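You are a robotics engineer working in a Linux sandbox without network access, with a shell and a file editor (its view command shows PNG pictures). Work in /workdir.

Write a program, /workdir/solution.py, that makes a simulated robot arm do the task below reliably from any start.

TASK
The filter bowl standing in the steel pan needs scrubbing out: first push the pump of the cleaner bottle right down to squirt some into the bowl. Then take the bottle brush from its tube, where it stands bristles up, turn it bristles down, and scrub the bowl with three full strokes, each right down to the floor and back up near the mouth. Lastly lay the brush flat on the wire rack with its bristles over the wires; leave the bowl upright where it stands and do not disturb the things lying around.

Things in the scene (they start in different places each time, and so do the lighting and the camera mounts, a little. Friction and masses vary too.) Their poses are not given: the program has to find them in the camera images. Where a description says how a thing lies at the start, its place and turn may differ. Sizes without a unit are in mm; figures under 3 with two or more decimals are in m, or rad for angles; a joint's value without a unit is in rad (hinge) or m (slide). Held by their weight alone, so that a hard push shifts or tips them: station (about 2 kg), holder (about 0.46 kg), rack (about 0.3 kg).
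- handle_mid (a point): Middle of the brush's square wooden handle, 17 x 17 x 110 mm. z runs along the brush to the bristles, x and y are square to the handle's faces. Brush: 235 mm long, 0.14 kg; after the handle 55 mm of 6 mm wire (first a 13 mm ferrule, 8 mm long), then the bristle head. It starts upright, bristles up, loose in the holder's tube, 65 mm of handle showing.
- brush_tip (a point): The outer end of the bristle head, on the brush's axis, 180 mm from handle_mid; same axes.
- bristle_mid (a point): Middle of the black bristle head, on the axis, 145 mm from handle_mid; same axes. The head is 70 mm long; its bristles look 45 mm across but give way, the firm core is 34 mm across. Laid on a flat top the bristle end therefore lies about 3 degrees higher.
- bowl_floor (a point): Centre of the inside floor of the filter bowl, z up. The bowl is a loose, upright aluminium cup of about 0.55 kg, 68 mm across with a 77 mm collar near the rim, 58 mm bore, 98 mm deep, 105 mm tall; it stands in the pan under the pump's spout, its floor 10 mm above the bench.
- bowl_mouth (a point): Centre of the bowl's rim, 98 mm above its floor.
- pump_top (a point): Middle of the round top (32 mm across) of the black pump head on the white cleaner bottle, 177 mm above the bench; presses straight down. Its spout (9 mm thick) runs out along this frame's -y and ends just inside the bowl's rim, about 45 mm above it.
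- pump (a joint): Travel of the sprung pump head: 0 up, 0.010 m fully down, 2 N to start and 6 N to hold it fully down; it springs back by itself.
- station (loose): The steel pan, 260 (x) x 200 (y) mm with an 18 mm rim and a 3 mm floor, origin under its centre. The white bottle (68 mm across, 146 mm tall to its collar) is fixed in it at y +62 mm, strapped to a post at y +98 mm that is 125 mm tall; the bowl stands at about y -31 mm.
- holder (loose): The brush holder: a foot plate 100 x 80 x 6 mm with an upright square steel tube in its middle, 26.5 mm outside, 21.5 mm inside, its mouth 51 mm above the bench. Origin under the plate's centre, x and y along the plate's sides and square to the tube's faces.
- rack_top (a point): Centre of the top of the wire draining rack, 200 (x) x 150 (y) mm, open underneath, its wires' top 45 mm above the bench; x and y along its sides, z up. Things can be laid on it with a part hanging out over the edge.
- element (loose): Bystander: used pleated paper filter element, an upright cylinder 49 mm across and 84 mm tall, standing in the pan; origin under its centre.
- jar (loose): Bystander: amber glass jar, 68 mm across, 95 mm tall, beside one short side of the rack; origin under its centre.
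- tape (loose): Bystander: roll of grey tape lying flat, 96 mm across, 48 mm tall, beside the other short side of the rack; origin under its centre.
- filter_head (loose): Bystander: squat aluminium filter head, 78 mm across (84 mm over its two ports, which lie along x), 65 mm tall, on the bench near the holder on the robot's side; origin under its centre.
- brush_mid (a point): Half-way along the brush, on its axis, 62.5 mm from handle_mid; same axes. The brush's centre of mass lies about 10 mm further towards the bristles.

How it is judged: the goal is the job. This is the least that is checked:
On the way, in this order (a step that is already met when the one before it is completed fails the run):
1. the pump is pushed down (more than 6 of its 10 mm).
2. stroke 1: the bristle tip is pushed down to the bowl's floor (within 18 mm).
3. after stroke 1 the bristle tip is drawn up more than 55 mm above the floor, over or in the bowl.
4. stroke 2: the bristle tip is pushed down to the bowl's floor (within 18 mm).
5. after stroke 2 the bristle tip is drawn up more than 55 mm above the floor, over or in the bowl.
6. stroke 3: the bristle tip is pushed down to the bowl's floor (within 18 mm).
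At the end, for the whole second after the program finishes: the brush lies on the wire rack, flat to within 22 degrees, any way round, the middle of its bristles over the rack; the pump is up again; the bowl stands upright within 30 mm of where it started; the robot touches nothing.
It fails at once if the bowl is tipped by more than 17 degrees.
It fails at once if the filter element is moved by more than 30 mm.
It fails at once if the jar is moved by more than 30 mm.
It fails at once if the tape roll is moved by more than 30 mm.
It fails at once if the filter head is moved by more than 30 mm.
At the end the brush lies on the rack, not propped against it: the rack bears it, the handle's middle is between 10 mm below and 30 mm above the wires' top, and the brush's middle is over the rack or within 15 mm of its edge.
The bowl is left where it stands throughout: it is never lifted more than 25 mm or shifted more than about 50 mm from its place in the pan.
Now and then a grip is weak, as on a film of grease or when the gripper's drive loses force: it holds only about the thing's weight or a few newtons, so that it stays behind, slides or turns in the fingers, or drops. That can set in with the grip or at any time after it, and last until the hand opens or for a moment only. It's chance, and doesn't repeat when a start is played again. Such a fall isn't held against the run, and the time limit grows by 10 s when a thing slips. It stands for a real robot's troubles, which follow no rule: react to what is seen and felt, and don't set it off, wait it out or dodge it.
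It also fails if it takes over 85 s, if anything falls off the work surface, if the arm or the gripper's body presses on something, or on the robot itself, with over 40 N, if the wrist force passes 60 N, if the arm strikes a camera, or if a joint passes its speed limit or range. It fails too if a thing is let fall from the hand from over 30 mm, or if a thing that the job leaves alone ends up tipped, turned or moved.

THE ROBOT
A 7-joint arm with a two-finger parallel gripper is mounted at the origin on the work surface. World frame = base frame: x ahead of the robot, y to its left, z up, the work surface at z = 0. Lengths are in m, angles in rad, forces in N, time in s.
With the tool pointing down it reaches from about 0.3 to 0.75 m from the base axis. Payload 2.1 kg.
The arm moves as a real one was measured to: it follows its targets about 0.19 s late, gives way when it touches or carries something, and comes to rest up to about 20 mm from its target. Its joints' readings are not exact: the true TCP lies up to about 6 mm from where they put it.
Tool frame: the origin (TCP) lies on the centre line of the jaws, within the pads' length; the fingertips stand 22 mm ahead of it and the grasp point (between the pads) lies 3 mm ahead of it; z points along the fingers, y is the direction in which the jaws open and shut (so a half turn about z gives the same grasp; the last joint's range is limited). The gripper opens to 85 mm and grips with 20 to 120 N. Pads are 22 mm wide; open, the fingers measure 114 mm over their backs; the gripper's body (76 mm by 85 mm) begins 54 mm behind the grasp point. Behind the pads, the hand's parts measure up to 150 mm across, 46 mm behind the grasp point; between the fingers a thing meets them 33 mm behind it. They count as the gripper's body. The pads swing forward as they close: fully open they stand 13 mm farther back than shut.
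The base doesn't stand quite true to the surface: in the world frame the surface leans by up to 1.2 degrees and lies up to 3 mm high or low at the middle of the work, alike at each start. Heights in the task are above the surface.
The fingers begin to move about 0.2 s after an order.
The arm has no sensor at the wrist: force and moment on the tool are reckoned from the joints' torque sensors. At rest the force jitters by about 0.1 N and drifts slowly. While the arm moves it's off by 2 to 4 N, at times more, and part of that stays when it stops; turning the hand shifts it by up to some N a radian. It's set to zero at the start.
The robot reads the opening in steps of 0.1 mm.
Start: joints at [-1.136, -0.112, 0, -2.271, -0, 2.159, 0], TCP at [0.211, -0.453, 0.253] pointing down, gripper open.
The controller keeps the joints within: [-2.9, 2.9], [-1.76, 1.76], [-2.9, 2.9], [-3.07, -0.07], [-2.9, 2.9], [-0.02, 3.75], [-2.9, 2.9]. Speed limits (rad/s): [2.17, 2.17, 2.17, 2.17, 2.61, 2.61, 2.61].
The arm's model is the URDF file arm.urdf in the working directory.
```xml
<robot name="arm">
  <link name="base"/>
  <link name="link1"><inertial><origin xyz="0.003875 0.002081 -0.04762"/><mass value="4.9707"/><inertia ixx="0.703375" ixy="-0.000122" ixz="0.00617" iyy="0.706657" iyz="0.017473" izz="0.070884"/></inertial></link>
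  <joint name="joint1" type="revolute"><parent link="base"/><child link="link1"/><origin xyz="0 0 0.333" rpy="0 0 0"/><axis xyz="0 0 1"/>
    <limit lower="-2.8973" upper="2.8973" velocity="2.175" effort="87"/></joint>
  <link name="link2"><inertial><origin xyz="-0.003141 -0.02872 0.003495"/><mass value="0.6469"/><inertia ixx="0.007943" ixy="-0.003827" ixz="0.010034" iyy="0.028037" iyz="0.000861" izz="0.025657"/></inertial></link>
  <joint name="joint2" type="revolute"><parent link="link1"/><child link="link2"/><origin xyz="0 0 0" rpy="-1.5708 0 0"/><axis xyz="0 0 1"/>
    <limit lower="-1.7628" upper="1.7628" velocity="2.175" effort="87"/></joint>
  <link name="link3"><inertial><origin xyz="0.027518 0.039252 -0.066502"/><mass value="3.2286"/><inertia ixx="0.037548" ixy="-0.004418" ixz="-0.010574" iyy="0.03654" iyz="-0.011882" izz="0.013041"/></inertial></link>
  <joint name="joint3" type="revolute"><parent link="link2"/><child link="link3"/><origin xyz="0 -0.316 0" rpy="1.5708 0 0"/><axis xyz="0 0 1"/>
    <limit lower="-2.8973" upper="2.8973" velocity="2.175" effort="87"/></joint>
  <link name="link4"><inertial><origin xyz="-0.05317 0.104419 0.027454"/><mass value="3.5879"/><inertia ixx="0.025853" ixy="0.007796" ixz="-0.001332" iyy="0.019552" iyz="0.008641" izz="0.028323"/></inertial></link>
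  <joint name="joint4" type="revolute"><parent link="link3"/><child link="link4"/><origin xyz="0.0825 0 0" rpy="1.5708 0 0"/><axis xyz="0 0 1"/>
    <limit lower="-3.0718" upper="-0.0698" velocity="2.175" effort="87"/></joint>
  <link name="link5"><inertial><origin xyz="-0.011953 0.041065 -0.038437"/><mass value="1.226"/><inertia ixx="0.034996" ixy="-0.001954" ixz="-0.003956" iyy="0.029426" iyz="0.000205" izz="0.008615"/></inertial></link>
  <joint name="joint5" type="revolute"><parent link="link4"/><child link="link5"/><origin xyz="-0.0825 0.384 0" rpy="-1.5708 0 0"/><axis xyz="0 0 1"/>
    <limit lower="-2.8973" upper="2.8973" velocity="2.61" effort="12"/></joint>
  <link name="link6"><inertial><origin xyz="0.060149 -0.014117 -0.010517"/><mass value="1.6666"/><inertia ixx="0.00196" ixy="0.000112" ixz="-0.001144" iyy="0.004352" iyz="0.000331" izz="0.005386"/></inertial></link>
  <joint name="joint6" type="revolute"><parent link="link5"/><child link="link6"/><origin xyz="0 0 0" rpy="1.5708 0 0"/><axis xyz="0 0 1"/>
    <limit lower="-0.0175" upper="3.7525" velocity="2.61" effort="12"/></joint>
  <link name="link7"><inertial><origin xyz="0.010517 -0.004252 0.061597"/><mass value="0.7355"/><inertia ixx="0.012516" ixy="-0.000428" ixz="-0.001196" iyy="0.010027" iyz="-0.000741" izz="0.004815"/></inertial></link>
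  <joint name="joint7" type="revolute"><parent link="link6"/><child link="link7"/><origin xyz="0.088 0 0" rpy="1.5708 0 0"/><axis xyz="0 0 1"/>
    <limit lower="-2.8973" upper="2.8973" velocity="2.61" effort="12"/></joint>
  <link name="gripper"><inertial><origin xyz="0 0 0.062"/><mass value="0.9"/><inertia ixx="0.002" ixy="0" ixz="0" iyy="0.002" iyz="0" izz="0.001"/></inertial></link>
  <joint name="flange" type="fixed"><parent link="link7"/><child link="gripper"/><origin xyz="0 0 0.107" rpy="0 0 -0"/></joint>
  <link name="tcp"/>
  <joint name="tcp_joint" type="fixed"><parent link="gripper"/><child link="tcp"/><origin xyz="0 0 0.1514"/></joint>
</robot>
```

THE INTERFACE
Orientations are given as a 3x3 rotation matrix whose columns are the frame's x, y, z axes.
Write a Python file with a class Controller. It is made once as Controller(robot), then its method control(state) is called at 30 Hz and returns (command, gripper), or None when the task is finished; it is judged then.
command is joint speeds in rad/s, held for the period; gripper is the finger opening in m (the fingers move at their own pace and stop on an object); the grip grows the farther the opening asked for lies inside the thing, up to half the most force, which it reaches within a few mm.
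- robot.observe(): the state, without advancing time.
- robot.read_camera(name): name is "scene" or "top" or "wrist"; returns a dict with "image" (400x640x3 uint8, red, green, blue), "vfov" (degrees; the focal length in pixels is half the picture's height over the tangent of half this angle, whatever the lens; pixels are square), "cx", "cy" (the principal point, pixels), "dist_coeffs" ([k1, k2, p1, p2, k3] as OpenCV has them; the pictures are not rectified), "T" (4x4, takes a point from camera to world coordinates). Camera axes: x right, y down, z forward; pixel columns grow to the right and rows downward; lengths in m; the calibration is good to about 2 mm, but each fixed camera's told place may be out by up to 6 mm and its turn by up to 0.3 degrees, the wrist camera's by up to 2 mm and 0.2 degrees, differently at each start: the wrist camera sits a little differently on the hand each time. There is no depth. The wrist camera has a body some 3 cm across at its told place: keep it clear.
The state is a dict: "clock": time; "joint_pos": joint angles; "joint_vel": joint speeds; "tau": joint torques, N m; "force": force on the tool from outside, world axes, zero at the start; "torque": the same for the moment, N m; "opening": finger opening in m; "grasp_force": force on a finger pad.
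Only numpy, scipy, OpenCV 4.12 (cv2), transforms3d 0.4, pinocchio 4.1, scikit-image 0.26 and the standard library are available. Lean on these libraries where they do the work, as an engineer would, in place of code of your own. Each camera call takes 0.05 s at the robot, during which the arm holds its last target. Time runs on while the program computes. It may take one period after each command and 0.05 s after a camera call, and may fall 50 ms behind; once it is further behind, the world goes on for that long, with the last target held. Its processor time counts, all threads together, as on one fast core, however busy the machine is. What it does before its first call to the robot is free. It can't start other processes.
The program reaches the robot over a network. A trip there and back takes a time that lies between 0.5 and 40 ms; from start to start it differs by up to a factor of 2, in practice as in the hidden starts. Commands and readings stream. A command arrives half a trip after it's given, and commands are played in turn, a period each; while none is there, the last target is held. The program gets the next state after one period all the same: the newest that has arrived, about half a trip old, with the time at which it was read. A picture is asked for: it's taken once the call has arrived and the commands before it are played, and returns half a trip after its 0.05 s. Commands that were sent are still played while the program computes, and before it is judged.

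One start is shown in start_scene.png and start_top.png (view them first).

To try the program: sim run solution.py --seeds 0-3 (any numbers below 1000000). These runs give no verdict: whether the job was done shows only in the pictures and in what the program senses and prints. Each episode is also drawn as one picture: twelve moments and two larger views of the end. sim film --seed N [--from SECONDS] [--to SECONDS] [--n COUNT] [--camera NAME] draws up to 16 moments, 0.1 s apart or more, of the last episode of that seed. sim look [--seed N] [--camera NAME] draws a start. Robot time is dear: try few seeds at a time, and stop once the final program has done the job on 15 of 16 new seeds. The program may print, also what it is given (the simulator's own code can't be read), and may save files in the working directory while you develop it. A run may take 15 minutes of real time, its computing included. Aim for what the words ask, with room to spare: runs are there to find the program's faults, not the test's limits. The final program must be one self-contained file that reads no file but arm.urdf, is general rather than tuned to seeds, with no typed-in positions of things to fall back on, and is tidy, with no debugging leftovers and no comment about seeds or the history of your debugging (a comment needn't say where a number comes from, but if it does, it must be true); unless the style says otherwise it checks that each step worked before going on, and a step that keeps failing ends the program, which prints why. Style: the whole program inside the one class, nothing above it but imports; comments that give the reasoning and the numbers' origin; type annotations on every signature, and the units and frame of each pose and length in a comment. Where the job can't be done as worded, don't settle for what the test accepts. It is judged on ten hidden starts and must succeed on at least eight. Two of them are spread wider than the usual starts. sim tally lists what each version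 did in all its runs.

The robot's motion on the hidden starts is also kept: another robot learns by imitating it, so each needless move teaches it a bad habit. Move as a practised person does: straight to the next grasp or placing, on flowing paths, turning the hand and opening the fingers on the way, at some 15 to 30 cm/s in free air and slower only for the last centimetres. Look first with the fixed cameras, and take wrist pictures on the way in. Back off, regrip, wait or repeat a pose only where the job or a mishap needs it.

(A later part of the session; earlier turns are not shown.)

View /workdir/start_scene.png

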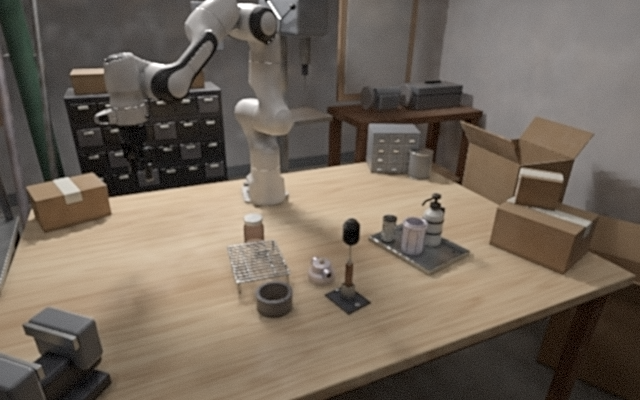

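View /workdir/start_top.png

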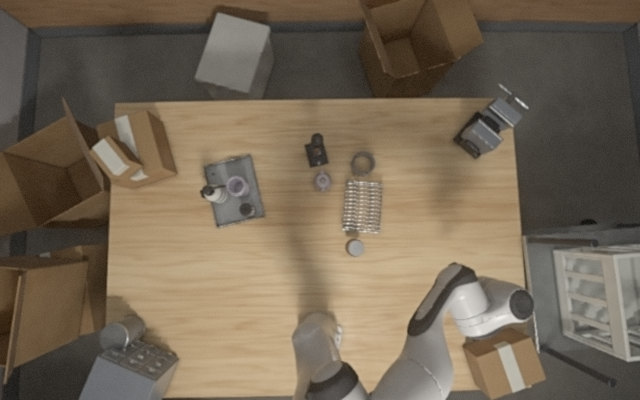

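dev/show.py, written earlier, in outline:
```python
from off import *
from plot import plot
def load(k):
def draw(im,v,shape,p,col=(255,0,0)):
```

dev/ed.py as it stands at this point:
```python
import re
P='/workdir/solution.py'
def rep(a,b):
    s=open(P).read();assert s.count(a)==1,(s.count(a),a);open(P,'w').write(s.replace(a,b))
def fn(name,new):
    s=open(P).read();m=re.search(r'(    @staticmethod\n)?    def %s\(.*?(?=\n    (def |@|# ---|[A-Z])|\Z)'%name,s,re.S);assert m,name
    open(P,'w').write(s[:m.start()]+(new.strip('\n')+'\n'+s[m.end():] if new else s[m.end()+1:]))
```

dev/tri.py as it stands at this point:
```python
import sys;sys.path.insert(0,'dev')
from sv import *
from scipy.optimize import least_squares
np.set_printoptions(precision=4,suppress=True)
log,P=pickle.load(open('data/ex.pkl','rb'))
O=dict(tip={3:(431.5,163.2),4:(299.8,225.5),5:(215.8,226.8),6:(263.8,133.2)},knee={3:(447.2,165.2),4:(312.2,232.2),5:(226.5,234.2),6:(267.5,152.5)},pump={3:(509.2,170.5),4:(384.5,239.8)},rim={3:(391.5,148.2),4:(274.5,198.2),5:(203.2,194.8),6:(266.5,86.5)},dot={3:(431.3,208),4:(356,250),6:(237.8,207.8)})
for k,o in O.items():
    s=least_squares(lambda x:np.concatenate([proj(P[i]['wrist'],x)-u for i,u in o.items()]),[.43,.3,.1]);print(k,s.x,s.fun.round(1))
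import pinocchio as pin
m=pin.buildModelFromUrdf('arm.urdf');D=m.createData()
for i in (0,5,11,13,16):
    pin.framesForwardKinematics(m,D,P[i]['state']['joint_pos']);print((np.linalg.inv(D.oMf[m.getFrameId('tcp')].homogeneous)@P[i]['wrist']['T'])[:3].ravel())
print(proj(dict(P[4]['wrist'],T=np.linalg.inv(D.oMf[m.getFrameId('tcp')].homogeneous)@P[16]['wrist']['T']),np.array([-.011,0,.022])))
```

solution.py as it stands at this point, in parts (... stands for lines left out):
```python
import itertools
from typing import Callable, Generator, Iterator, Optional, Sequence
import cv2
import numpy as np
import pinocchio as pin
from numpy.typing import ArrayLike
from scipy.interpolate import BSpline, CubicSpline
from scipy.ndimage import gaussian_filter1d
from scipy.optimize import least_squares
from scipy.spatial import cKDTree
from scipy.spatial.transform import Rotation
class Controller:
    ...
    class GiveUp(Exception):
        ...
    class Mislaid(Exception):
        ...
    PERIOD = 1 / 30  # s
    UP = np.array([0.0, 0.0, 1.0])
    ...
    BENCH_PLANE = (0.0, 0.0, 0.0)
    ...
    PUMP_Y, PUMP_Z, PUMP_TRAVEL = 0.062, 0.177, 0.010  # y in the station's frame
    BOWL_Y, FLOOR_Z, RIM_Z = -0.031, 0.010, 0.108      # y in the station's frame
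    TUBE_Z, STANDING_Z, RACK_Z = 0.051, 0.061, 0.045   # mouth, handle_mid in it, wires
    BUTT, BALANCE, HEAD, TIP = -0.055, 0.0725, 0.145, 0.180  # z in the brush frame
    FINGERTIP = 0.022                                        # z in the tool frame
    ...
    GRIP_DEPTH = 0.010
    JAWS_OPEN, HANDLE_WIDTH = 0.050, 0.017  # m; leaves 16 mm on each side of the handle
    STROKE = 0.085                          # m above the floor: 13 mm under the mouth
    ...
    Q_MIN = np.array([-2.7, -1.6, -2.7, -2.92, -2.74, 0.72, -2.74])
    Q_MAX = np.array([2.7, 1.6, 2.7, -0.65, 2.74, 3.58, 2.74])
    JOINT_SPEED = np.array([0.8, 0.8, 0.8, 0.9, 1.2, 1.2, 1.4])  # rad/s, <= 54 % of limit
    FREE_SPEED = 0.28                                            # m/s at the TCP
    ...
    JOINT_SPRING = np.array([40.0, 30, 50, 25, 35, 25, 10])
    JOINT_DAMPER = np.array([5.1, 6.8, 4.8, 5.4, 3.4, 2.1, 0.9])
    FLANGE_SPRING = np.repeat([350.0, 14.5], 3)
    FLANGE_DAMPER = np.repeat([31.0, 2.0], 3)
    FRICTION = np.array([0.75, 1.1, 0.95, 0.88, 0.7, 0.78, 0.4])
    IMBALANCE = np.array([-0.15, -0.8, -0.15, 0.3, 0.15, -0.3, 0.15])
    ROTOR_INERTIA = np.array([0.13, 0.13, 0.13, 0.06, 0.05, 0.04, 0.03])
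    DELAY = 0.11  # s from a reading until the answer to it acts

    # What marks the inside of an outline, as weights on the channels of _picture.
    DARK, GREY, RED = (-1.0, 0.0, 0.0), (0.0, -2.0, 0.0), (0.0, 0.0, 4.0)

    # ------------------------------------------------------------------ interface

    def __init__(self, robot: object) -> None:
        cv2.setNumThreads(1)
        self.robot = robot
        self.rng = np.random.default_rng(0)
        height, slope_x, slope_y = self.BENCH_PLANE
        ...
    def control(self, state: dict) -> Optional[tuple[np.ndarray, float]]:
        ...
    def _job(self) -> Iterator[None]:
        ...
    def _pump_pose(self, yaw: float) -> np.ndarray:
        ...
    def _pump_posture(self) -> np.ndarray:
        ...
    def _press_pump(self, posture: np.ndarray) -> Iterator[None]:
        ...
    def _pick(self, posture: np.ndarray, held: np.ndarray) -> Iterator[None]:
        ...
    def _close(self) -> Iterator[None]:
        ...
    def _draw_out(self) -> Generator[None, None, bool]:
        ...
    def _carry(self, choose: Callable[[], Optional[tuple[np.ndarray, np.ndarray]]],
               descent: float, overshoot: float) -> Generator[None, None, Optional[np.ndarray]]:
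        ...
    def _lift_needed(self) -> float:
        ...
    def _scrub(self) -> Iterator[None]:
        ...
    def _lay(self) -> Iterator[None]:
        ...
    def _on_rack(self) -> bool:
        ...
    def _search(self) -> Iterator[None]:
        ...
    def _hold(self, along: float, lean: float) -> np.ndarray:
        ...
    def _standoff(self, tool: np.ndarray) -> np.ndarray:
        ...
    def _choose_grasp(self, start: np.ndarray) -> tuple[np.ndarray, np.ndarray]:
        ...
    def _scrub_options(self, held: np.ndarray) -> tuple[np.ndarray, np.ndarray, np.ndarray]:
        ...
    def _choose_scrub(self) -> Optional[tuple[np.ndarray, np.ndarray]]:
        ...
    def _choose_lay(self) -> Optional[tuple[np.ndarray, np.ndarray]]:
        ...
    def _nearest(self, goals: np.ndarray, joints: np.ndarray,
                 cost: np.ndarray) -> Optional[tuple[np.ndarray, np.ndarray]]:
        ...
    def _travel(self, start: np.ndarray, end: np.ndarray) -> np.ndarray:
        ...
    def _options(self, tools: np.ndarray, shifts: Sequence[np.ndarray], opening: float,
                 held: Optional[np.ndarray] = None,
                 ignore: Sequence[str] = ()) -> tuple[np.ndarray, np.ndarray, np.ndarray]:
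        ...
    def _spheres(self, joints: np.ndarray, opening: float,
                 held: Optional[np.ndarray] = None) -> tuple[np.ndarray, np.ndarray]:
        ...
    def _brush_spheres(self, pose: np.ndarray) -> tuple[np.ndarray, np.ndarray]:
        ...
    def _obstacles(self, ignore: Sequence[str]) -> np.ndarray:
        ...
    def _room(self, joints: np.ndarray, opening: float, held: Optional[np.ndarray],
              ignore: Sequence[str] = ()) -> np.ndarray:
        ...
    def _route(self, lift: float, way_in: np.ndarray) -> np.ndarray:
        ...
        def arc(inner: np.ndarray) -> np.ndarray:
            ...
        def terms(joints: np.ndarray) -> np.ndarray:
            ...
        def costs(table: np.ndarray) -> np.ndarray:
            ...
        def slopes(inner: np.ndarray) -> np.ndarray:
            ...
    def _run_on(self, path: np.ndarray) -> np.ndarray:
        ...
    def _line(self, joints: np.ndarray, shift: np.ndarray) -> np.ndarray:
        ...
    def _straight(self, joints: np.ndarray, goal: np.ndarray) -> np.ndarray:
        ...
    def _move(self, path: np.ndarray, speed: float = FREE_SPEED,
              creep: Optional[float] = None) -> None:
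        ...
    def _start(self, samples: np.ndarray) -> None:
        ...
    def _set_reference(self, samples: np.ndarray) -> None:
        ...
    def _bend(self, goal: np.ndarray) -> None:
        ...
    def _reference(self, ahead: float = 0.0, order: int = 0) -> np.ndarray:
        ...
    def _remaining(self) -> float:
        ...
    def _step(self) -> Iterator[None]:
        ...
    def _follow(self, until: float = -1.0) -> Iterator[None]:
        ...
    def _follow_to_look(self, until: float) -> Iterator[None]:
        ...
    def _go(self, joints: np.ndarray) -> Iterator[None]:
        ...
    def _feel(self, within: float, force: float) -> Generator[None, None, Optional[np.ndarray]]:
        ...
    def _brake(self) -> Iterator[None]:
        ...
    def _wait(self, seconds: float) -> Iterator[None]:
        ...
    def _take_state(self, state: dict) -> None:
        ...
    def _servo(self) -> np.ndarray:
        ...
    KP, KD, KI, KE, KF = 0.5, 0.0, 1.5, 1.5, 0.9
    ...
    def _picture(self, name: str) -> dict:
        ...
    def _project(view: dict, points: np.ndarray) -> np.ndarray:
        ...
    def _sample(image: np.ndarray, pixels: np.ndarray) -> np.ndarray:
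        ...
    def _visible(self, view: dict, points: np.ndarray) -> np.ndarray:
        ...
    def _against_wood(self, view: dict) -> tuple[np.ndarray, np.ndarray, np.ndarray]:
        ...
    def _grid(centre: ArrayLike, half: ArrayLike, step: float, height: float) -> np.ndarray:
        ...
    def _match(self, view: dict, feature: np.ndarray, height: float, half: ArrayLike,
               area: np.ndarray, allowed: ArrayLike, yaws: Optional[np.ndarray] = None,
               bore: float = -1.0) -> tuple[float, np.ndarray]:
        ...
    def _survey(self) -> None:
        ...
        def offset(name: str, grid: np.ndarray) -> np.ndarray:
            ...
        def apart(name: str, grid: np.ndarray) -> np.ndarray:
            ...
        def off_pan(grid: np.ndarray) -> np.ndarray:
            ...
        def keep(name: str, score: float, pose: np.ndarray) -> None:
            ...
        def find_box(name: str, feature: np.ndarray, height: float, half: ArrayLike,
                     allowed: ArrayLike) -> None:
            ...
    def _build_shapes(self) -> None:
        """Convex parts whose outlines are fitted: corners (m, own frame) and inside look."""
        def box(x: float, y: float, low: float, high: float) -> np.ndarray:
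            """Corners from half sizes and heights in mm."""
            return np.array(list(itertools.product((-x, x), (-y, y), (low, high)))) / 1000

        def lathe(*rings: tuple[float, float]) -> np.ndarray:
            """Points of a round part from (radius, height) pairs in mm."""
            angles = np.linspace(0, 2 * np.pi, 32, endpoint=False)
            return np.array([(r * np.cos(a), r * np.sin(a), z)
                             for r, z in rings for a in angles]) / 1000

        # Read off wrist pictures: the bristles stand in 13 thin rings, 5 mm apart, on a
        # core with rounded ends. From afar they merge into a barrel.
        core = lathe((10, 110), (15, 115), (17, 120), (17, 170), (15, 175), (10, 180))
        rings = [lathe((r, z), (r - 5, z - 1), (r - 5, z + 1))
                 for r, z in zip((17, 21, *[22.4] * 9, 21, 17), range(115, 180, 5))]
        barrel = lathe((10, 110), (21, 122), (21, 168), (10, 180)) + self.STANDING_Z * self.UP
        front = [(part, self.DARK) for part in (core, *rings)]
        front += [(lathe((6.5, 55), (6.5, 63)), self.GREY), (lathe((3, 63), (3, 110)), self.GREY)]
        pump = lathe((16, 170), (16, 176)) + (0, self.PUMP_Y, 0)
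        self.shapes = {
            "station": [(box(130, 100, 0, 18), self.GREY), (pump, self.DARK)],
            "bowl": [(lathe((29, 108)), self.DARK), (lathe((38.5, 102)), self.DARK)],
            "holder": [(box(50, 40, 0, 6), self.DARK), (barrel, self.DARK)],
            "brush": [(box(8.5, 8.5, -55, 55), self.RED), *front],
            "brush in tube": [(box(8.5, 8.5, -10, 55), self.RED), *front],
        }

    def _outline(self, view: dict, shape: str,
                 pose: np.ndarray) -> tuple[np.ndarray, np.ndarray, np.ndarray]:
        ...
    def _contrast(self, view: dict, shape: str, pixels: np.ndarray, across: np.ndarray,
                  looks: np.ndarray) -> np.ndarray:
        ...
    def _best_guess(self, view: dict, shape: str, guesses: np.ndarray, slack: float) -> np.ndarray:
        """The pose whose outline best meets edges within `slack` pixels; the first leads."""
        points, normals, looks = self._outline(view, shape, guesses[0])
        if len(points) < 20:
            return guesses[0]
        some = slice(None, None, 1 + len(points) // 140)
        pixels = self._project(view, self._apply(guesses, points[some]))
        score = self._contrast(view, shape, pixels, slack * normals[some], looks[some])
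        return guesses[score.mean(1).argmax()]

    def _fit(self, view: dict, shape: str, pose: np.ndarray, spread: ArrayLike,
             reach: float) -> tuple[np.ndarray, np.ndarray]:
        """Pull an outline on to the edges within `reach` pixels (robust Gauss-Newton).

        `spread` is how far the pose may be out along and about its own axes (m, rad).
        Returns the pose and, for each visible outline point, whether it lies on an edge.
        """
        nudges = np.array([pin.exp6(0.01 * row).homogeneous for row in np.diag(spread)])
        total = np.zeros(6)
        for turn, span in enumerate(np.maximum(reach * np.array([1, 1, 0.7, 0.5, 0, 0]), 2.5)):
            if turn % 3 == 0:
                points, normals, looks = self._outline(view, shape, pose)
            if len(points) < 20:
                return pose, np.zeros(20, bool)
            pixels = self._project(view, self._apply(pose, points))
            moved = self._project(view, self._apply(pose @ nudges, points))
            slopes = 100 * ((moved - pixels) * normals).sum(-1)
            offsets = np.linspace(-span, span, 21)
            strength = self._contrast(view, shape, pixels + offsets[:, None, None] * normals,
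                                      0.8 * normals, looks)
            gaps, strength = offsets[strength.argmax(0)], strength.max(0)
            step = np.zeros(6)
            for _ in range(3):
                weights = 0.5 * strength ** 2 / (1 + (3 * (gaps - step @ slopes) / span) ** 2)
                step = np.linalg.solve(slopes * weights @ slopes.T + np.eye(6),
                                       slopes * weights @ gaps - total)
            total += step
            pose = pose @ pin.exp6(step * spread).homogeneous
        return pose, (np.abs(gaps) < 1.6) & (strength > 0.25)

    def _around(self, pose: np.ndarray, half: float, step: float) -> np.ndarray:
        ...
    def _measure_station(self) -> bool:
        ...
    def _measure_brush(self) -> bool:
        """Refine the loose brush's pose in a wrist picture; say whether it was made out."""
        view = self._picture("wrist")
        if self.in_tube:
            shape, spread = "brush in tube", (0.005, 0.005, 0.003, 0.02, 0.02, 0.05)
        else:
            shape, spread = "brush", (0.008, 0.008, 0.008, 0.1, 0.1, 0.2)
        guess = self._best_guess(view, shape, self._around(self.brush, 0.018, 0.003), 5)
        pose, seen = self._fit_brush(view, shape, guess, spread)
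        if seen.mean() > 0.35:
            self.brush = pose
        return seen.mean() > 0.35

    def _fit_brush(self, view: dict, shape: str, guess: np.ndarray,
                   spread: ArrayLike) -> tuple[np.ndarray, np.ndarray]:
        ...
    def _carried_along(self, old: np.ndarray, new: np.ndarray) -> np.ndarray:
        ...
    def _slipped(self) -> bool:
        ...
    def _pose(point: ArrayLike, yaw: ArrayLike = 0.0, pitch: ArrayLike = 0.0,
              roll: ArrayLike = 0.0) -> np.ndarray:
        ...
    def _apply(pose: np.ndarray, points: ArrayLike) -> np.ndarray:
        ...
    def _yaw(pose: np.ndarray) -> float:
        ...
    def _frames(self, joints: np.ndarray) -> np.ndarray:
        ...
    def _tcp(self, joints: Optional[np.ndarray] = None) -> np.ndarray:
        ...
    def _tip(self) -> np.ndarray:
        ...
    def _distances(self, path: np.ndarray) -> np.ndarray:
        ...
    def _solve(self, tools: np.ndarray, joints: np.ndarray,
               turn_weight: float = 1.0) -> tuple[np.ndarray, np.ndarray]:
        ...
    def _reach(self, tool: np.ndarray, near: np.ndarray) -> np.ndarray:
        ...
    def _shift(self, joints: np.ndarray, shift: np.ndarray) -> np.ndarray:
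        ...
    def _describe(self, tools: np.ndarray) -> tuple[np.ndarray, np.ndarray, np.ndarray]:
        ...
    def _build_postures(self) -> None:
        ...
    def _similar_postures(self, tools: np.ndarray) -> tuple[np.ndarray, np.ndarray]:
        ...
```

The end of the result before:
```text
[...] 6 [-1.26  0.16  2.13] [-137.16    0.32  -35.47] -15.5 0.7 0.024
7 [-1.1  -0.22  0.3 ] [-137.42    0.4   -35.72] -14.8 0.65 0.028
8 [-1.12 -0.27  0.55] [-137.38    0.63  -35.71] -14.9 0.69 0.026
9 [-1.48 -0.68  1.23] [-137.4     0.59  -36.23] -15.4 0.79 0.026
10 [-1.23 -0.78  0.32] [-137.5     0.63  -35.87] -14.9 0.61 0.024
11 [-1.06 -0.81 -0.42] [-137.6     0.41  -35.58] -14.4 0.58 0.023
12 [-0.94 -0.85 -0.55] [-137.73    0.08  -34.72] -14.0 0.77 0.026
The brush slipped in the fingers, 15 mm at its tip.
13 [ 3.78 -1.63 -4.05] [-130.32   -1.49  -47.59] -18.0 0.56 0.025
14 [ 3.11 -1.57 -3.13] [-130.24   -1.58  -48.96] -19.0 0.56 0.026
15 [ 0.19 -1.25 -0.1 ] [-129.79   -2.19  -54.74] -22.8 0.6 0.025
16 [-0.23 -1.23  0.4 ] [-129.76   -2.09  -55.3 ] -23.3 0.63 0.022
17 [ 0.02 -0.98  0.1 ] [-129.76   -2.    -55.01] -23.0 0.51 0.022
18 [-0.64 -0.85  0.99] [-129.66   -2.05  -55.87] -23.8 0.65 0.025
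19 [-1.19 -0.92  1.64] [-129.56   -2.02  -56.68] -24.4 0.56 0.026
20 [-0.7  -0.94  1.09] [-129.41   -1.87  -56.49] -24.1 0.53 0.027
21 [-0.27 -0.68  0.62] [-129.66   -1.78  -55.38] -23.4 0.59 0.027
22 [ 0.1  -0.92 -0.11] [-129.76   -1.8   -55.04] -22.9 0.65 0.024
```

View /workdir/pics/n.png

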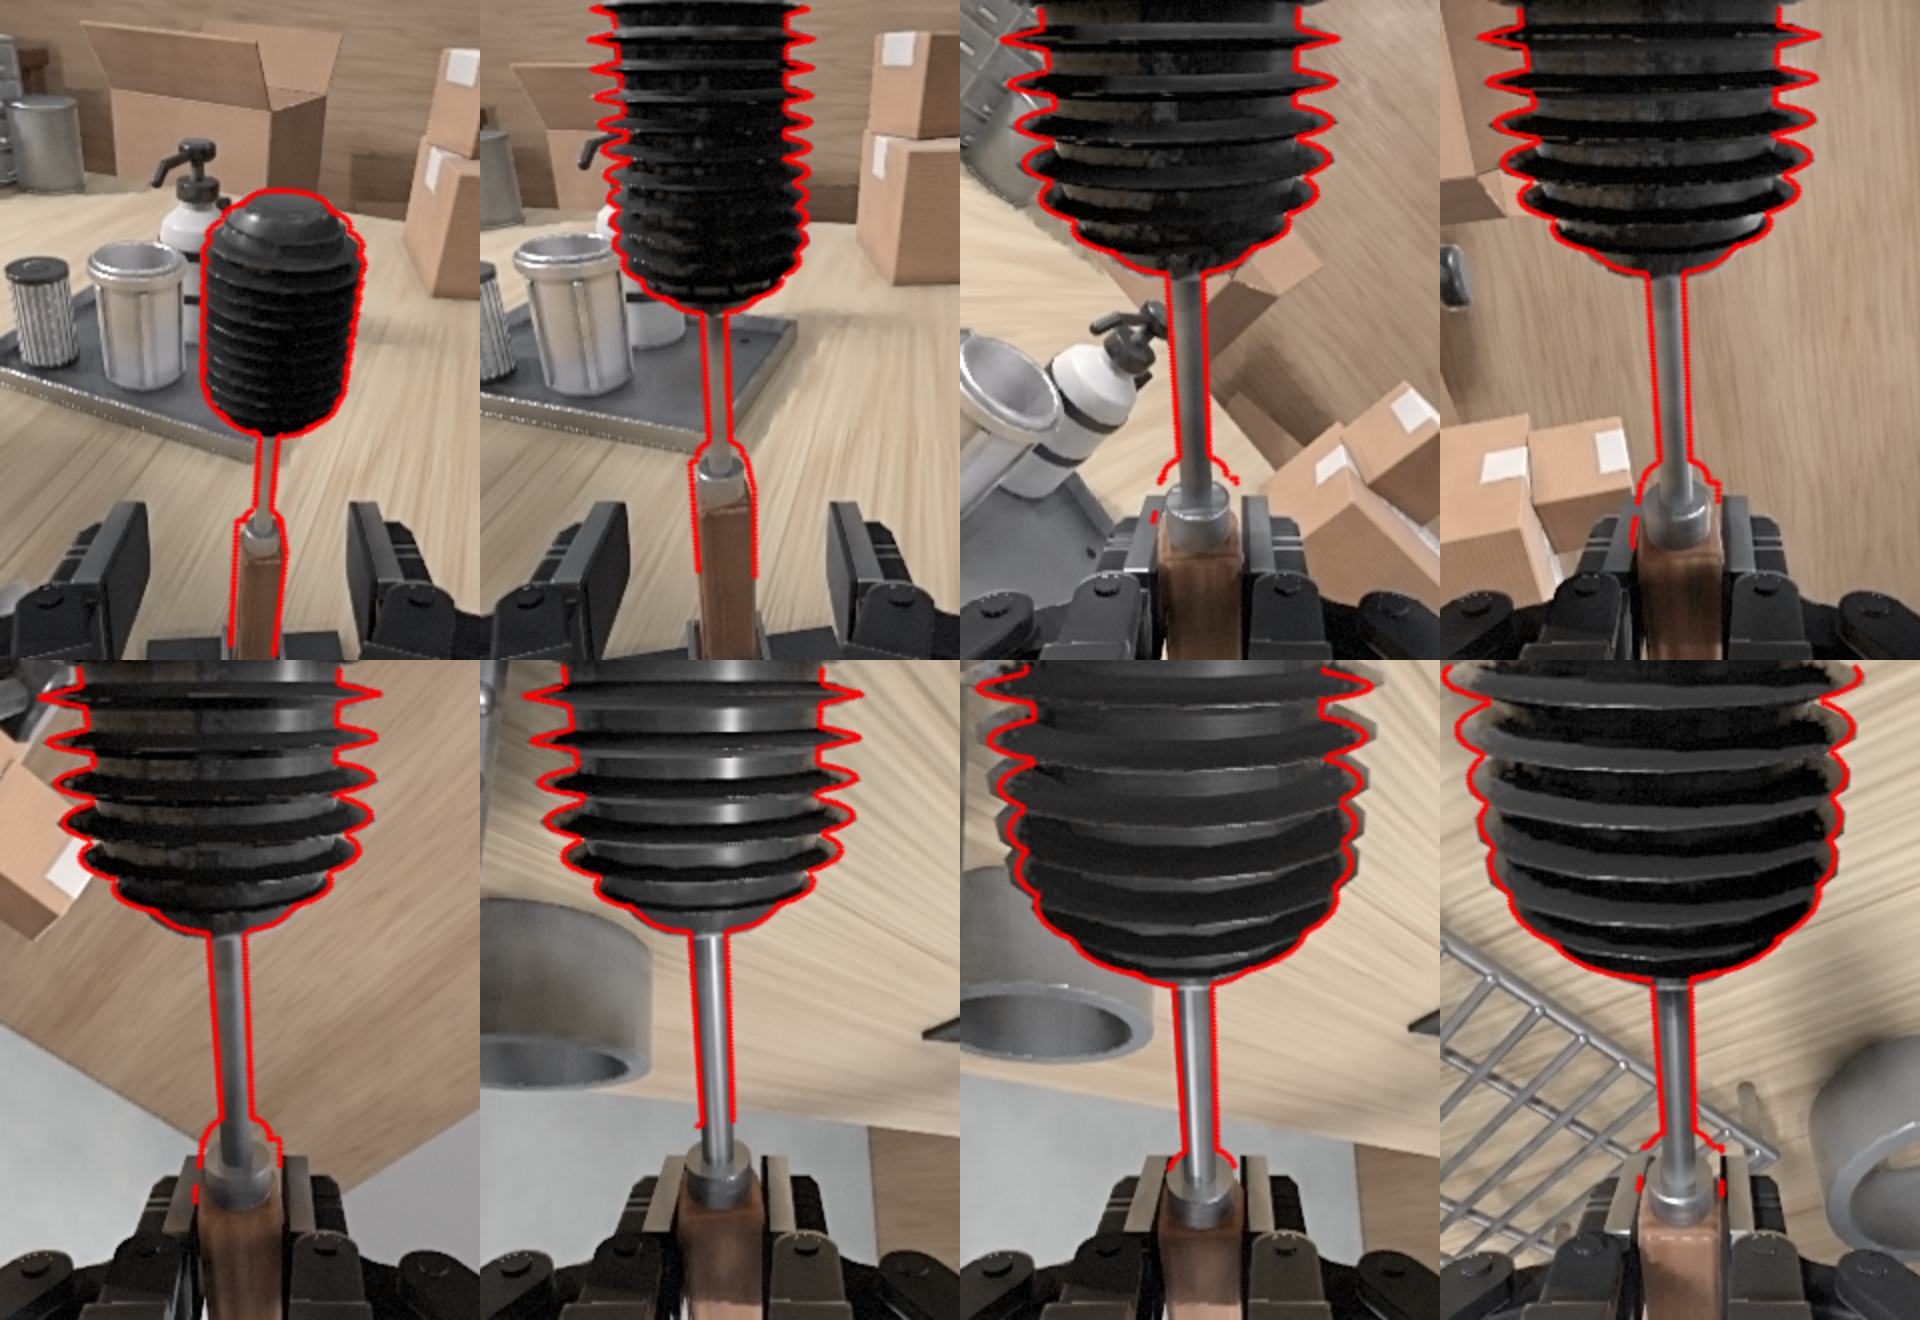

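```bash
cd /workdir; cat > dev/t3.py <<'E'
from show import *
import itertools
L,V,F=load('0a');log,P=pickle.load(open('data/ex.pkl','rb'))
def mk(i):
    c.robot.read_camera=lambda n:P[i][n];c.robot.observe=lambda:P[i]['state'];return c._picture('wrist')
box=lambda x,y,a,b:np.array(list(itertools.product((-x,x),(-y,y),(a,b))))/1000
c.shapes['all']=c.shapes['brush in tube']+[(box(50,40,-61,-55),c.DARK),(box(13.25,13.25,-55,-10),c.GREY)]
I=[]
for v in (mk(15),mk(16),mk(10),V[4],V[5]):
    g=c._best_guess(v,'all',c._around(c._pose((.605,.037,.058),.4),.012,.002),3)
    for i in range(3): g,s=c._fit_brush(v,'all',g,(.004,.004,.003,.01,.01,.05))
    print(g[:3,3]*1e3,g[:3,2]*57,s.mean())
    n=np.cross(g[:3,2],v['T'][:3,3]-g[:3,3]);n/=np.linalg.norm(n)
    Z,R=np.meshgrid(np.arange(-20,190,1/8.5),np.arange(-25,25,1/7));X=g[:3,3]+Z[...,None]*g[:3,2]/1e3+R[...,None]*n/1e3
    im=((c._sample(v['image'],c._project(v,X))/255)**.7*255).astype('u1')
    for z in range(-20,190,5): x=int((z+20)*8.5);cv2.line(im,(x,165),(x,185),(255,0,0));cv2.putText(im,str(z),(x-10,160),0,.35,(255,255,0))
    for r in(-22.5,-17,-8.5,8.5,17,22.5): cv2.line(im,(0,int((r+25)*7)),(2000,int((r+25)*7)),(0,120,255))
    I.append(im)
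tile(I,1)
E
python dev/t3.py
```

View /workdir/pics/n.png

```text
[603.98  29.35  62.34] [-0.81  2.   56.96] 0.7313829787234043
[602.6   35.72  60.15] [-1.2   1.19 56.98] 0.7417061611374408
[618.18  33.77  57.84] [ 0.57  0.33 57.  ] 0.9401197604790419
[606.96  33.1   56.55] [-1.22  1.85 56.96] 0.6915887850467289
[602.24  42.86  57.13] [-0.26 -1.43 56.98] 0.665893271461717
```

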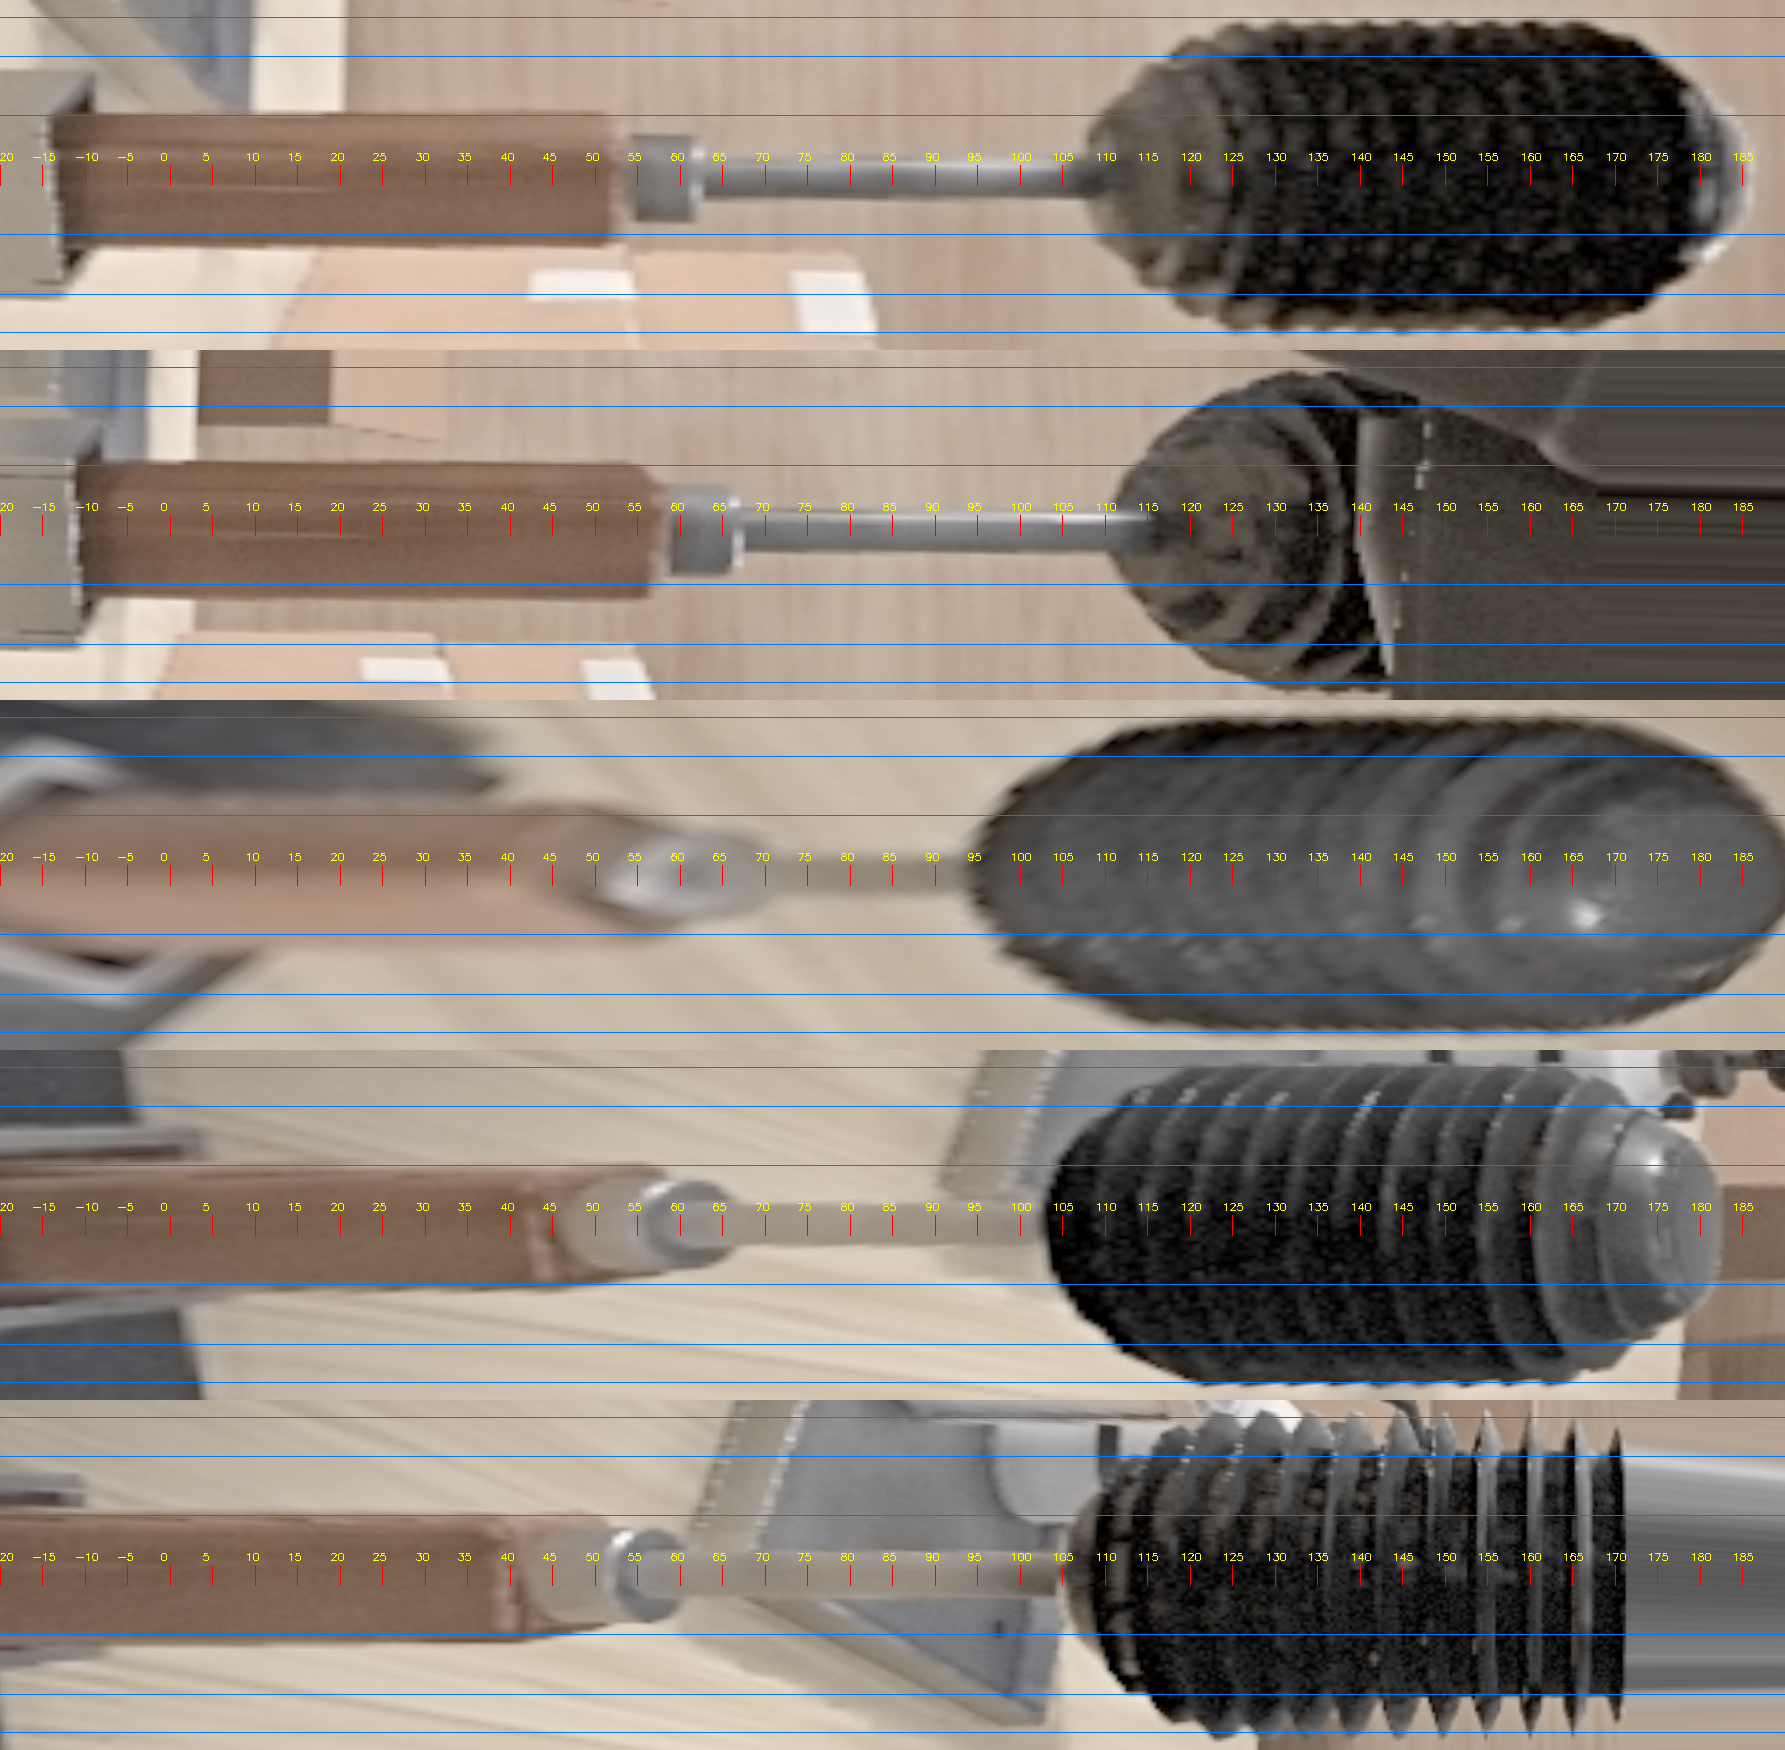

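```bash
cd /workdir; python - <<'E'
import sys;sys.path.insert(0,'/workdir/dev')
from ed import *
fn('_contrast','''
    def _contrast(self, view: dict, pixels: np.ndarray, across: np.ndarray,
                  looks: np.ndarray) -> np.ndarray:
        """Strength, 0 to 1, of the expected step from inside to outside at outline pixels."""
        change = (self._sample(view["channels"], pixels - across)
                  - self._sample(view["channels"], pixels + across))
        step = np.where(looks.any(1), np.maximum(np.einsum("ijk,jk->ij", change, looks), 0),
                        np.hypot(change[..., 0], 2 * change[..., 1]))
        return step / (step + 0.3)
''')
s=open(P).read().replace("_contrast(view, shape, ","_contrast(view, ");open(P,'w').write(s)
rep("(0.0, 0.0, 4.0)\n","(0.0, 0.0, 4.0)\n    SHINY = (0.0, 0.0, 0.0)  # bare metal may be lighter or darker: any step counts\n")
rep("[(lathe((6.5, 55), (6.5, 63)), self.GREY), (lathe((3, 63), (3, 110)), self.GREY)]","[(lathe((6.5, 55), (6.5, 63)), self.SHINY), (lathe((3, 63), (3, 110)), self.SHINY)]")
rep("[(lathe((29, 108)), self.DARK), (lathe((38.5, 102)), self.DARK)]","[(lathe((29, 108)), self.SHINY), (lathe((38.5, 102)), self.SHINY)]")
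E
cat > dev/t4.py <<'E'
exec(open('dev/t3.py').read().split("c.shapes['all']")[0])
from scipy.spatial import cKDTree
def lathe(*r): a=np.arange(32)*2*np.pi/32;return np.array([(q*np.cos(t),q*np.sin(t),z) for q,z in r for t in a])/1000
def shape(p):
    z0,z1,R,r0,r1,rb,rt,cb,ct,th,zb=p;rr=np.full(13,R);rr[[0,-1]]=r0;rr[[1,-2]]=r1
    f=[(lathe((rb,zb),(17,110+cb),(17,180-ct),(rt,180)),c.DARK)]+[(lathe((r,z),(r-5,z-th),(r-5,z+th)),c.DARK) for r,z in zip(rr,np.linspace(z0,z1,13))]+c.shapes['brush'][-2:]
    c.shapes['h']=f;c.shapes['all']=f+[c.shapes['brush in tube'][0],(box(50,40,-61,-55),c.DARK),(box(13.25,13.25,-55,-10),c.SHINY)]
mount=np.linalg.inv(c._tcp(V[2]['state']['joint_pos']))@V[2]['T']
W=[mk(15),mk(16),mk(1),V[4],V[5],V[6],V[9],V[12],V[18]];S=['all']*5+['h']*4
for v in W: v['channels'][...,0]=v['image'].mean(-1)/70
x=np.array([116,176,22.4,17,21,10,10,8,8,1,110.]);shape(x);G=[]
for v,s in zip(W,S):
    g=c._best_guess(v,s,c._around(c._pose((.605,.037,.058),.4),.012,.002),3) if s=='all' else v['T']@np.linalg.inv(mount)@c._pose((0,0,-.012))@c._hold(.039,-.23 if v is not V[18] else -.37)
    for i in range(2): g,_=c._fit_brush(v,s,g,(.004,.004,.003,.01,.02,.05))
    G.append(g)
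def pix(v,s,g): p,n,l=c._outline(v,s,g);return c._project(v,c._apply(g,p)),n,l,p
for it in range(25):
    span=8 if it<8 else 4 if it<16 else 2;A=np.eye(11+6*len(W))*.3;b=np.zeros(len(A));sup=[]
    for i,(v,s,g) in enumerate(zip(W,S,G)):
        shape(x);u,n,l,p=pix(v,s,g);o=np.linspace(-span,span,41);st=c._contrast(v,u+o[:,None,None]*n,.8*n,l);gap=o[st.argmax(0)];w=st.max(0)**2/(1+(2*gap/span)**2)*np.where(p[:,2]<.07,4,1);sup.append((abs(gap)<.8).mean())
        J=np.zeros((len(u),len(A)))
        for k in range(6): J[:,11+6*i+k]=((c._project(v,c._apply(g@pin.exp6(np.eye(6)[k]*(1e-4 if k<3 else 1e-3)).homogeneous,p))-u)*n).sum(1)*10
        for k in range(11):
            shape(x+.3*np.eye(11)[k]);u2,n2,_,_=pix(v,s,g);j=cKDTree(np.c_[u2,3*n2]).query(np.c_[u,3*n])[1];J[:,k]=np.clip(((u2[j]-u)*(n+n2[j])/2).sum(1)/.3,-5,5)
        A+=J.T*w@J;b+=J.T*w@gap
    d=np.linalg.solve(A,b)
    x=x+d[:11];G=[g@pin.exp6(d[11+6*i:17+6*i]*np.repeat([1e-3,1e-2],3)).homogeneous for i,g in enumerate(G)]
    if it%4==0:print(x,np.array(sup))
shape(x);I=[]
for v,s,g in zip(W,S,G):
    h=g if s=='all' else mount@np.linalg.inv(v['T'])@g;print((h@[0,0,.039,1])[:3]*1e3,(h@[0,0,.18,1])[:3]*1e3,h[:3,2]*57.3)
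    im=v['image'].copy();draw(im,v,s,g);I.append(cv2.resize(im[:330,180:420],None,fx=2,fy=2))
tile(I[:2]+I[3:],4)
E
python dev/t4.py
```

View /workdir/pics/n.png

```text
[116.28 175.91  22.7   16.75  20.66   9.74  10.6    8.13   7.76   1.29 110.61] [0.63 0.73 0.65 0.53 0.48 0.48 0.51 0.57 0.44]
[117.17 176.13  22.7   16.54  20.47   9.79  13.16  10.64   6.2    1.37 111.83] [0.6  0.72 0.76 0.67 0.62 0.58 0.64 0.79 0.69]
[117.64 176.6   22.7   16.57  20.51  10.27  13.7   11.26   6.08   1.4  112.5 ] [0.64 0.74 0.79 0.74 0.7  0.66 0.74 0.81 0.73]
[118.   177.    22.72  16.62  20.53  10.53  14.11  11.77   6.88   1.39 112.97] [0.67 0.73 0.81 0.74 0.7  0.75 0.78 0.83 0.86]
[118.22 177.31  22.73  16.62  20.55  10.67  14.38  12.09   7.12   1.41 113.27] [0.66 0.74 0.82 0.77 0.73 0.78 0.8  0.84 0.88]
[118.36 177.54  22.75  16.65  20.58  10.81  14.47  12.34   7.97   1.43 113.46] [0.67 0.74 0.83 0.77 0.74 0.78 0.81 0.85 0.87]
[118.55 177.79  22.76  16.66  20.59  10.86  14.53  12.52   8.54   1.42 113.66] [0.67 0.74 0.83 0.79 0.74 0.77 0.79 0.85 0.87]
[603.57  35.4   98.97] [601.25  38.67 239.92] [-0.94  1.33 57.28]
[602.59  35.73  99.68] [600.18  39.23 240.61] [-0.98  1.42 57.27]
[605.2   34.56  93.57] [605.65  37.36 234.54] [ 0.18  1.14 57.29]
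[605.64  35.74  91.48] [603.22  38.69 232.43] [-0.99  1.2  57.28]
[603.73  36.79  93.15] [601.72  37.6  234.13] [-0.82  0.33 57.29]
[ 2.93 -0.5  -1.08] [-133.92    0.53  -35.02] [-55.61   0.42 -13.79]
[ 2.75 -0.55 -1.44] [-134.12    0.53  -35.31] [-55.62   0.44 -13.76]
[ 3.   -0.87 -2.46] [-134.36    0.03  -34.28] [-55.82   0.37 -12.93]
[ 4.04 -0.9  -1.04] [-126.78   -2.13  -53.62] [-53.16  -0.5  -21.37]
```

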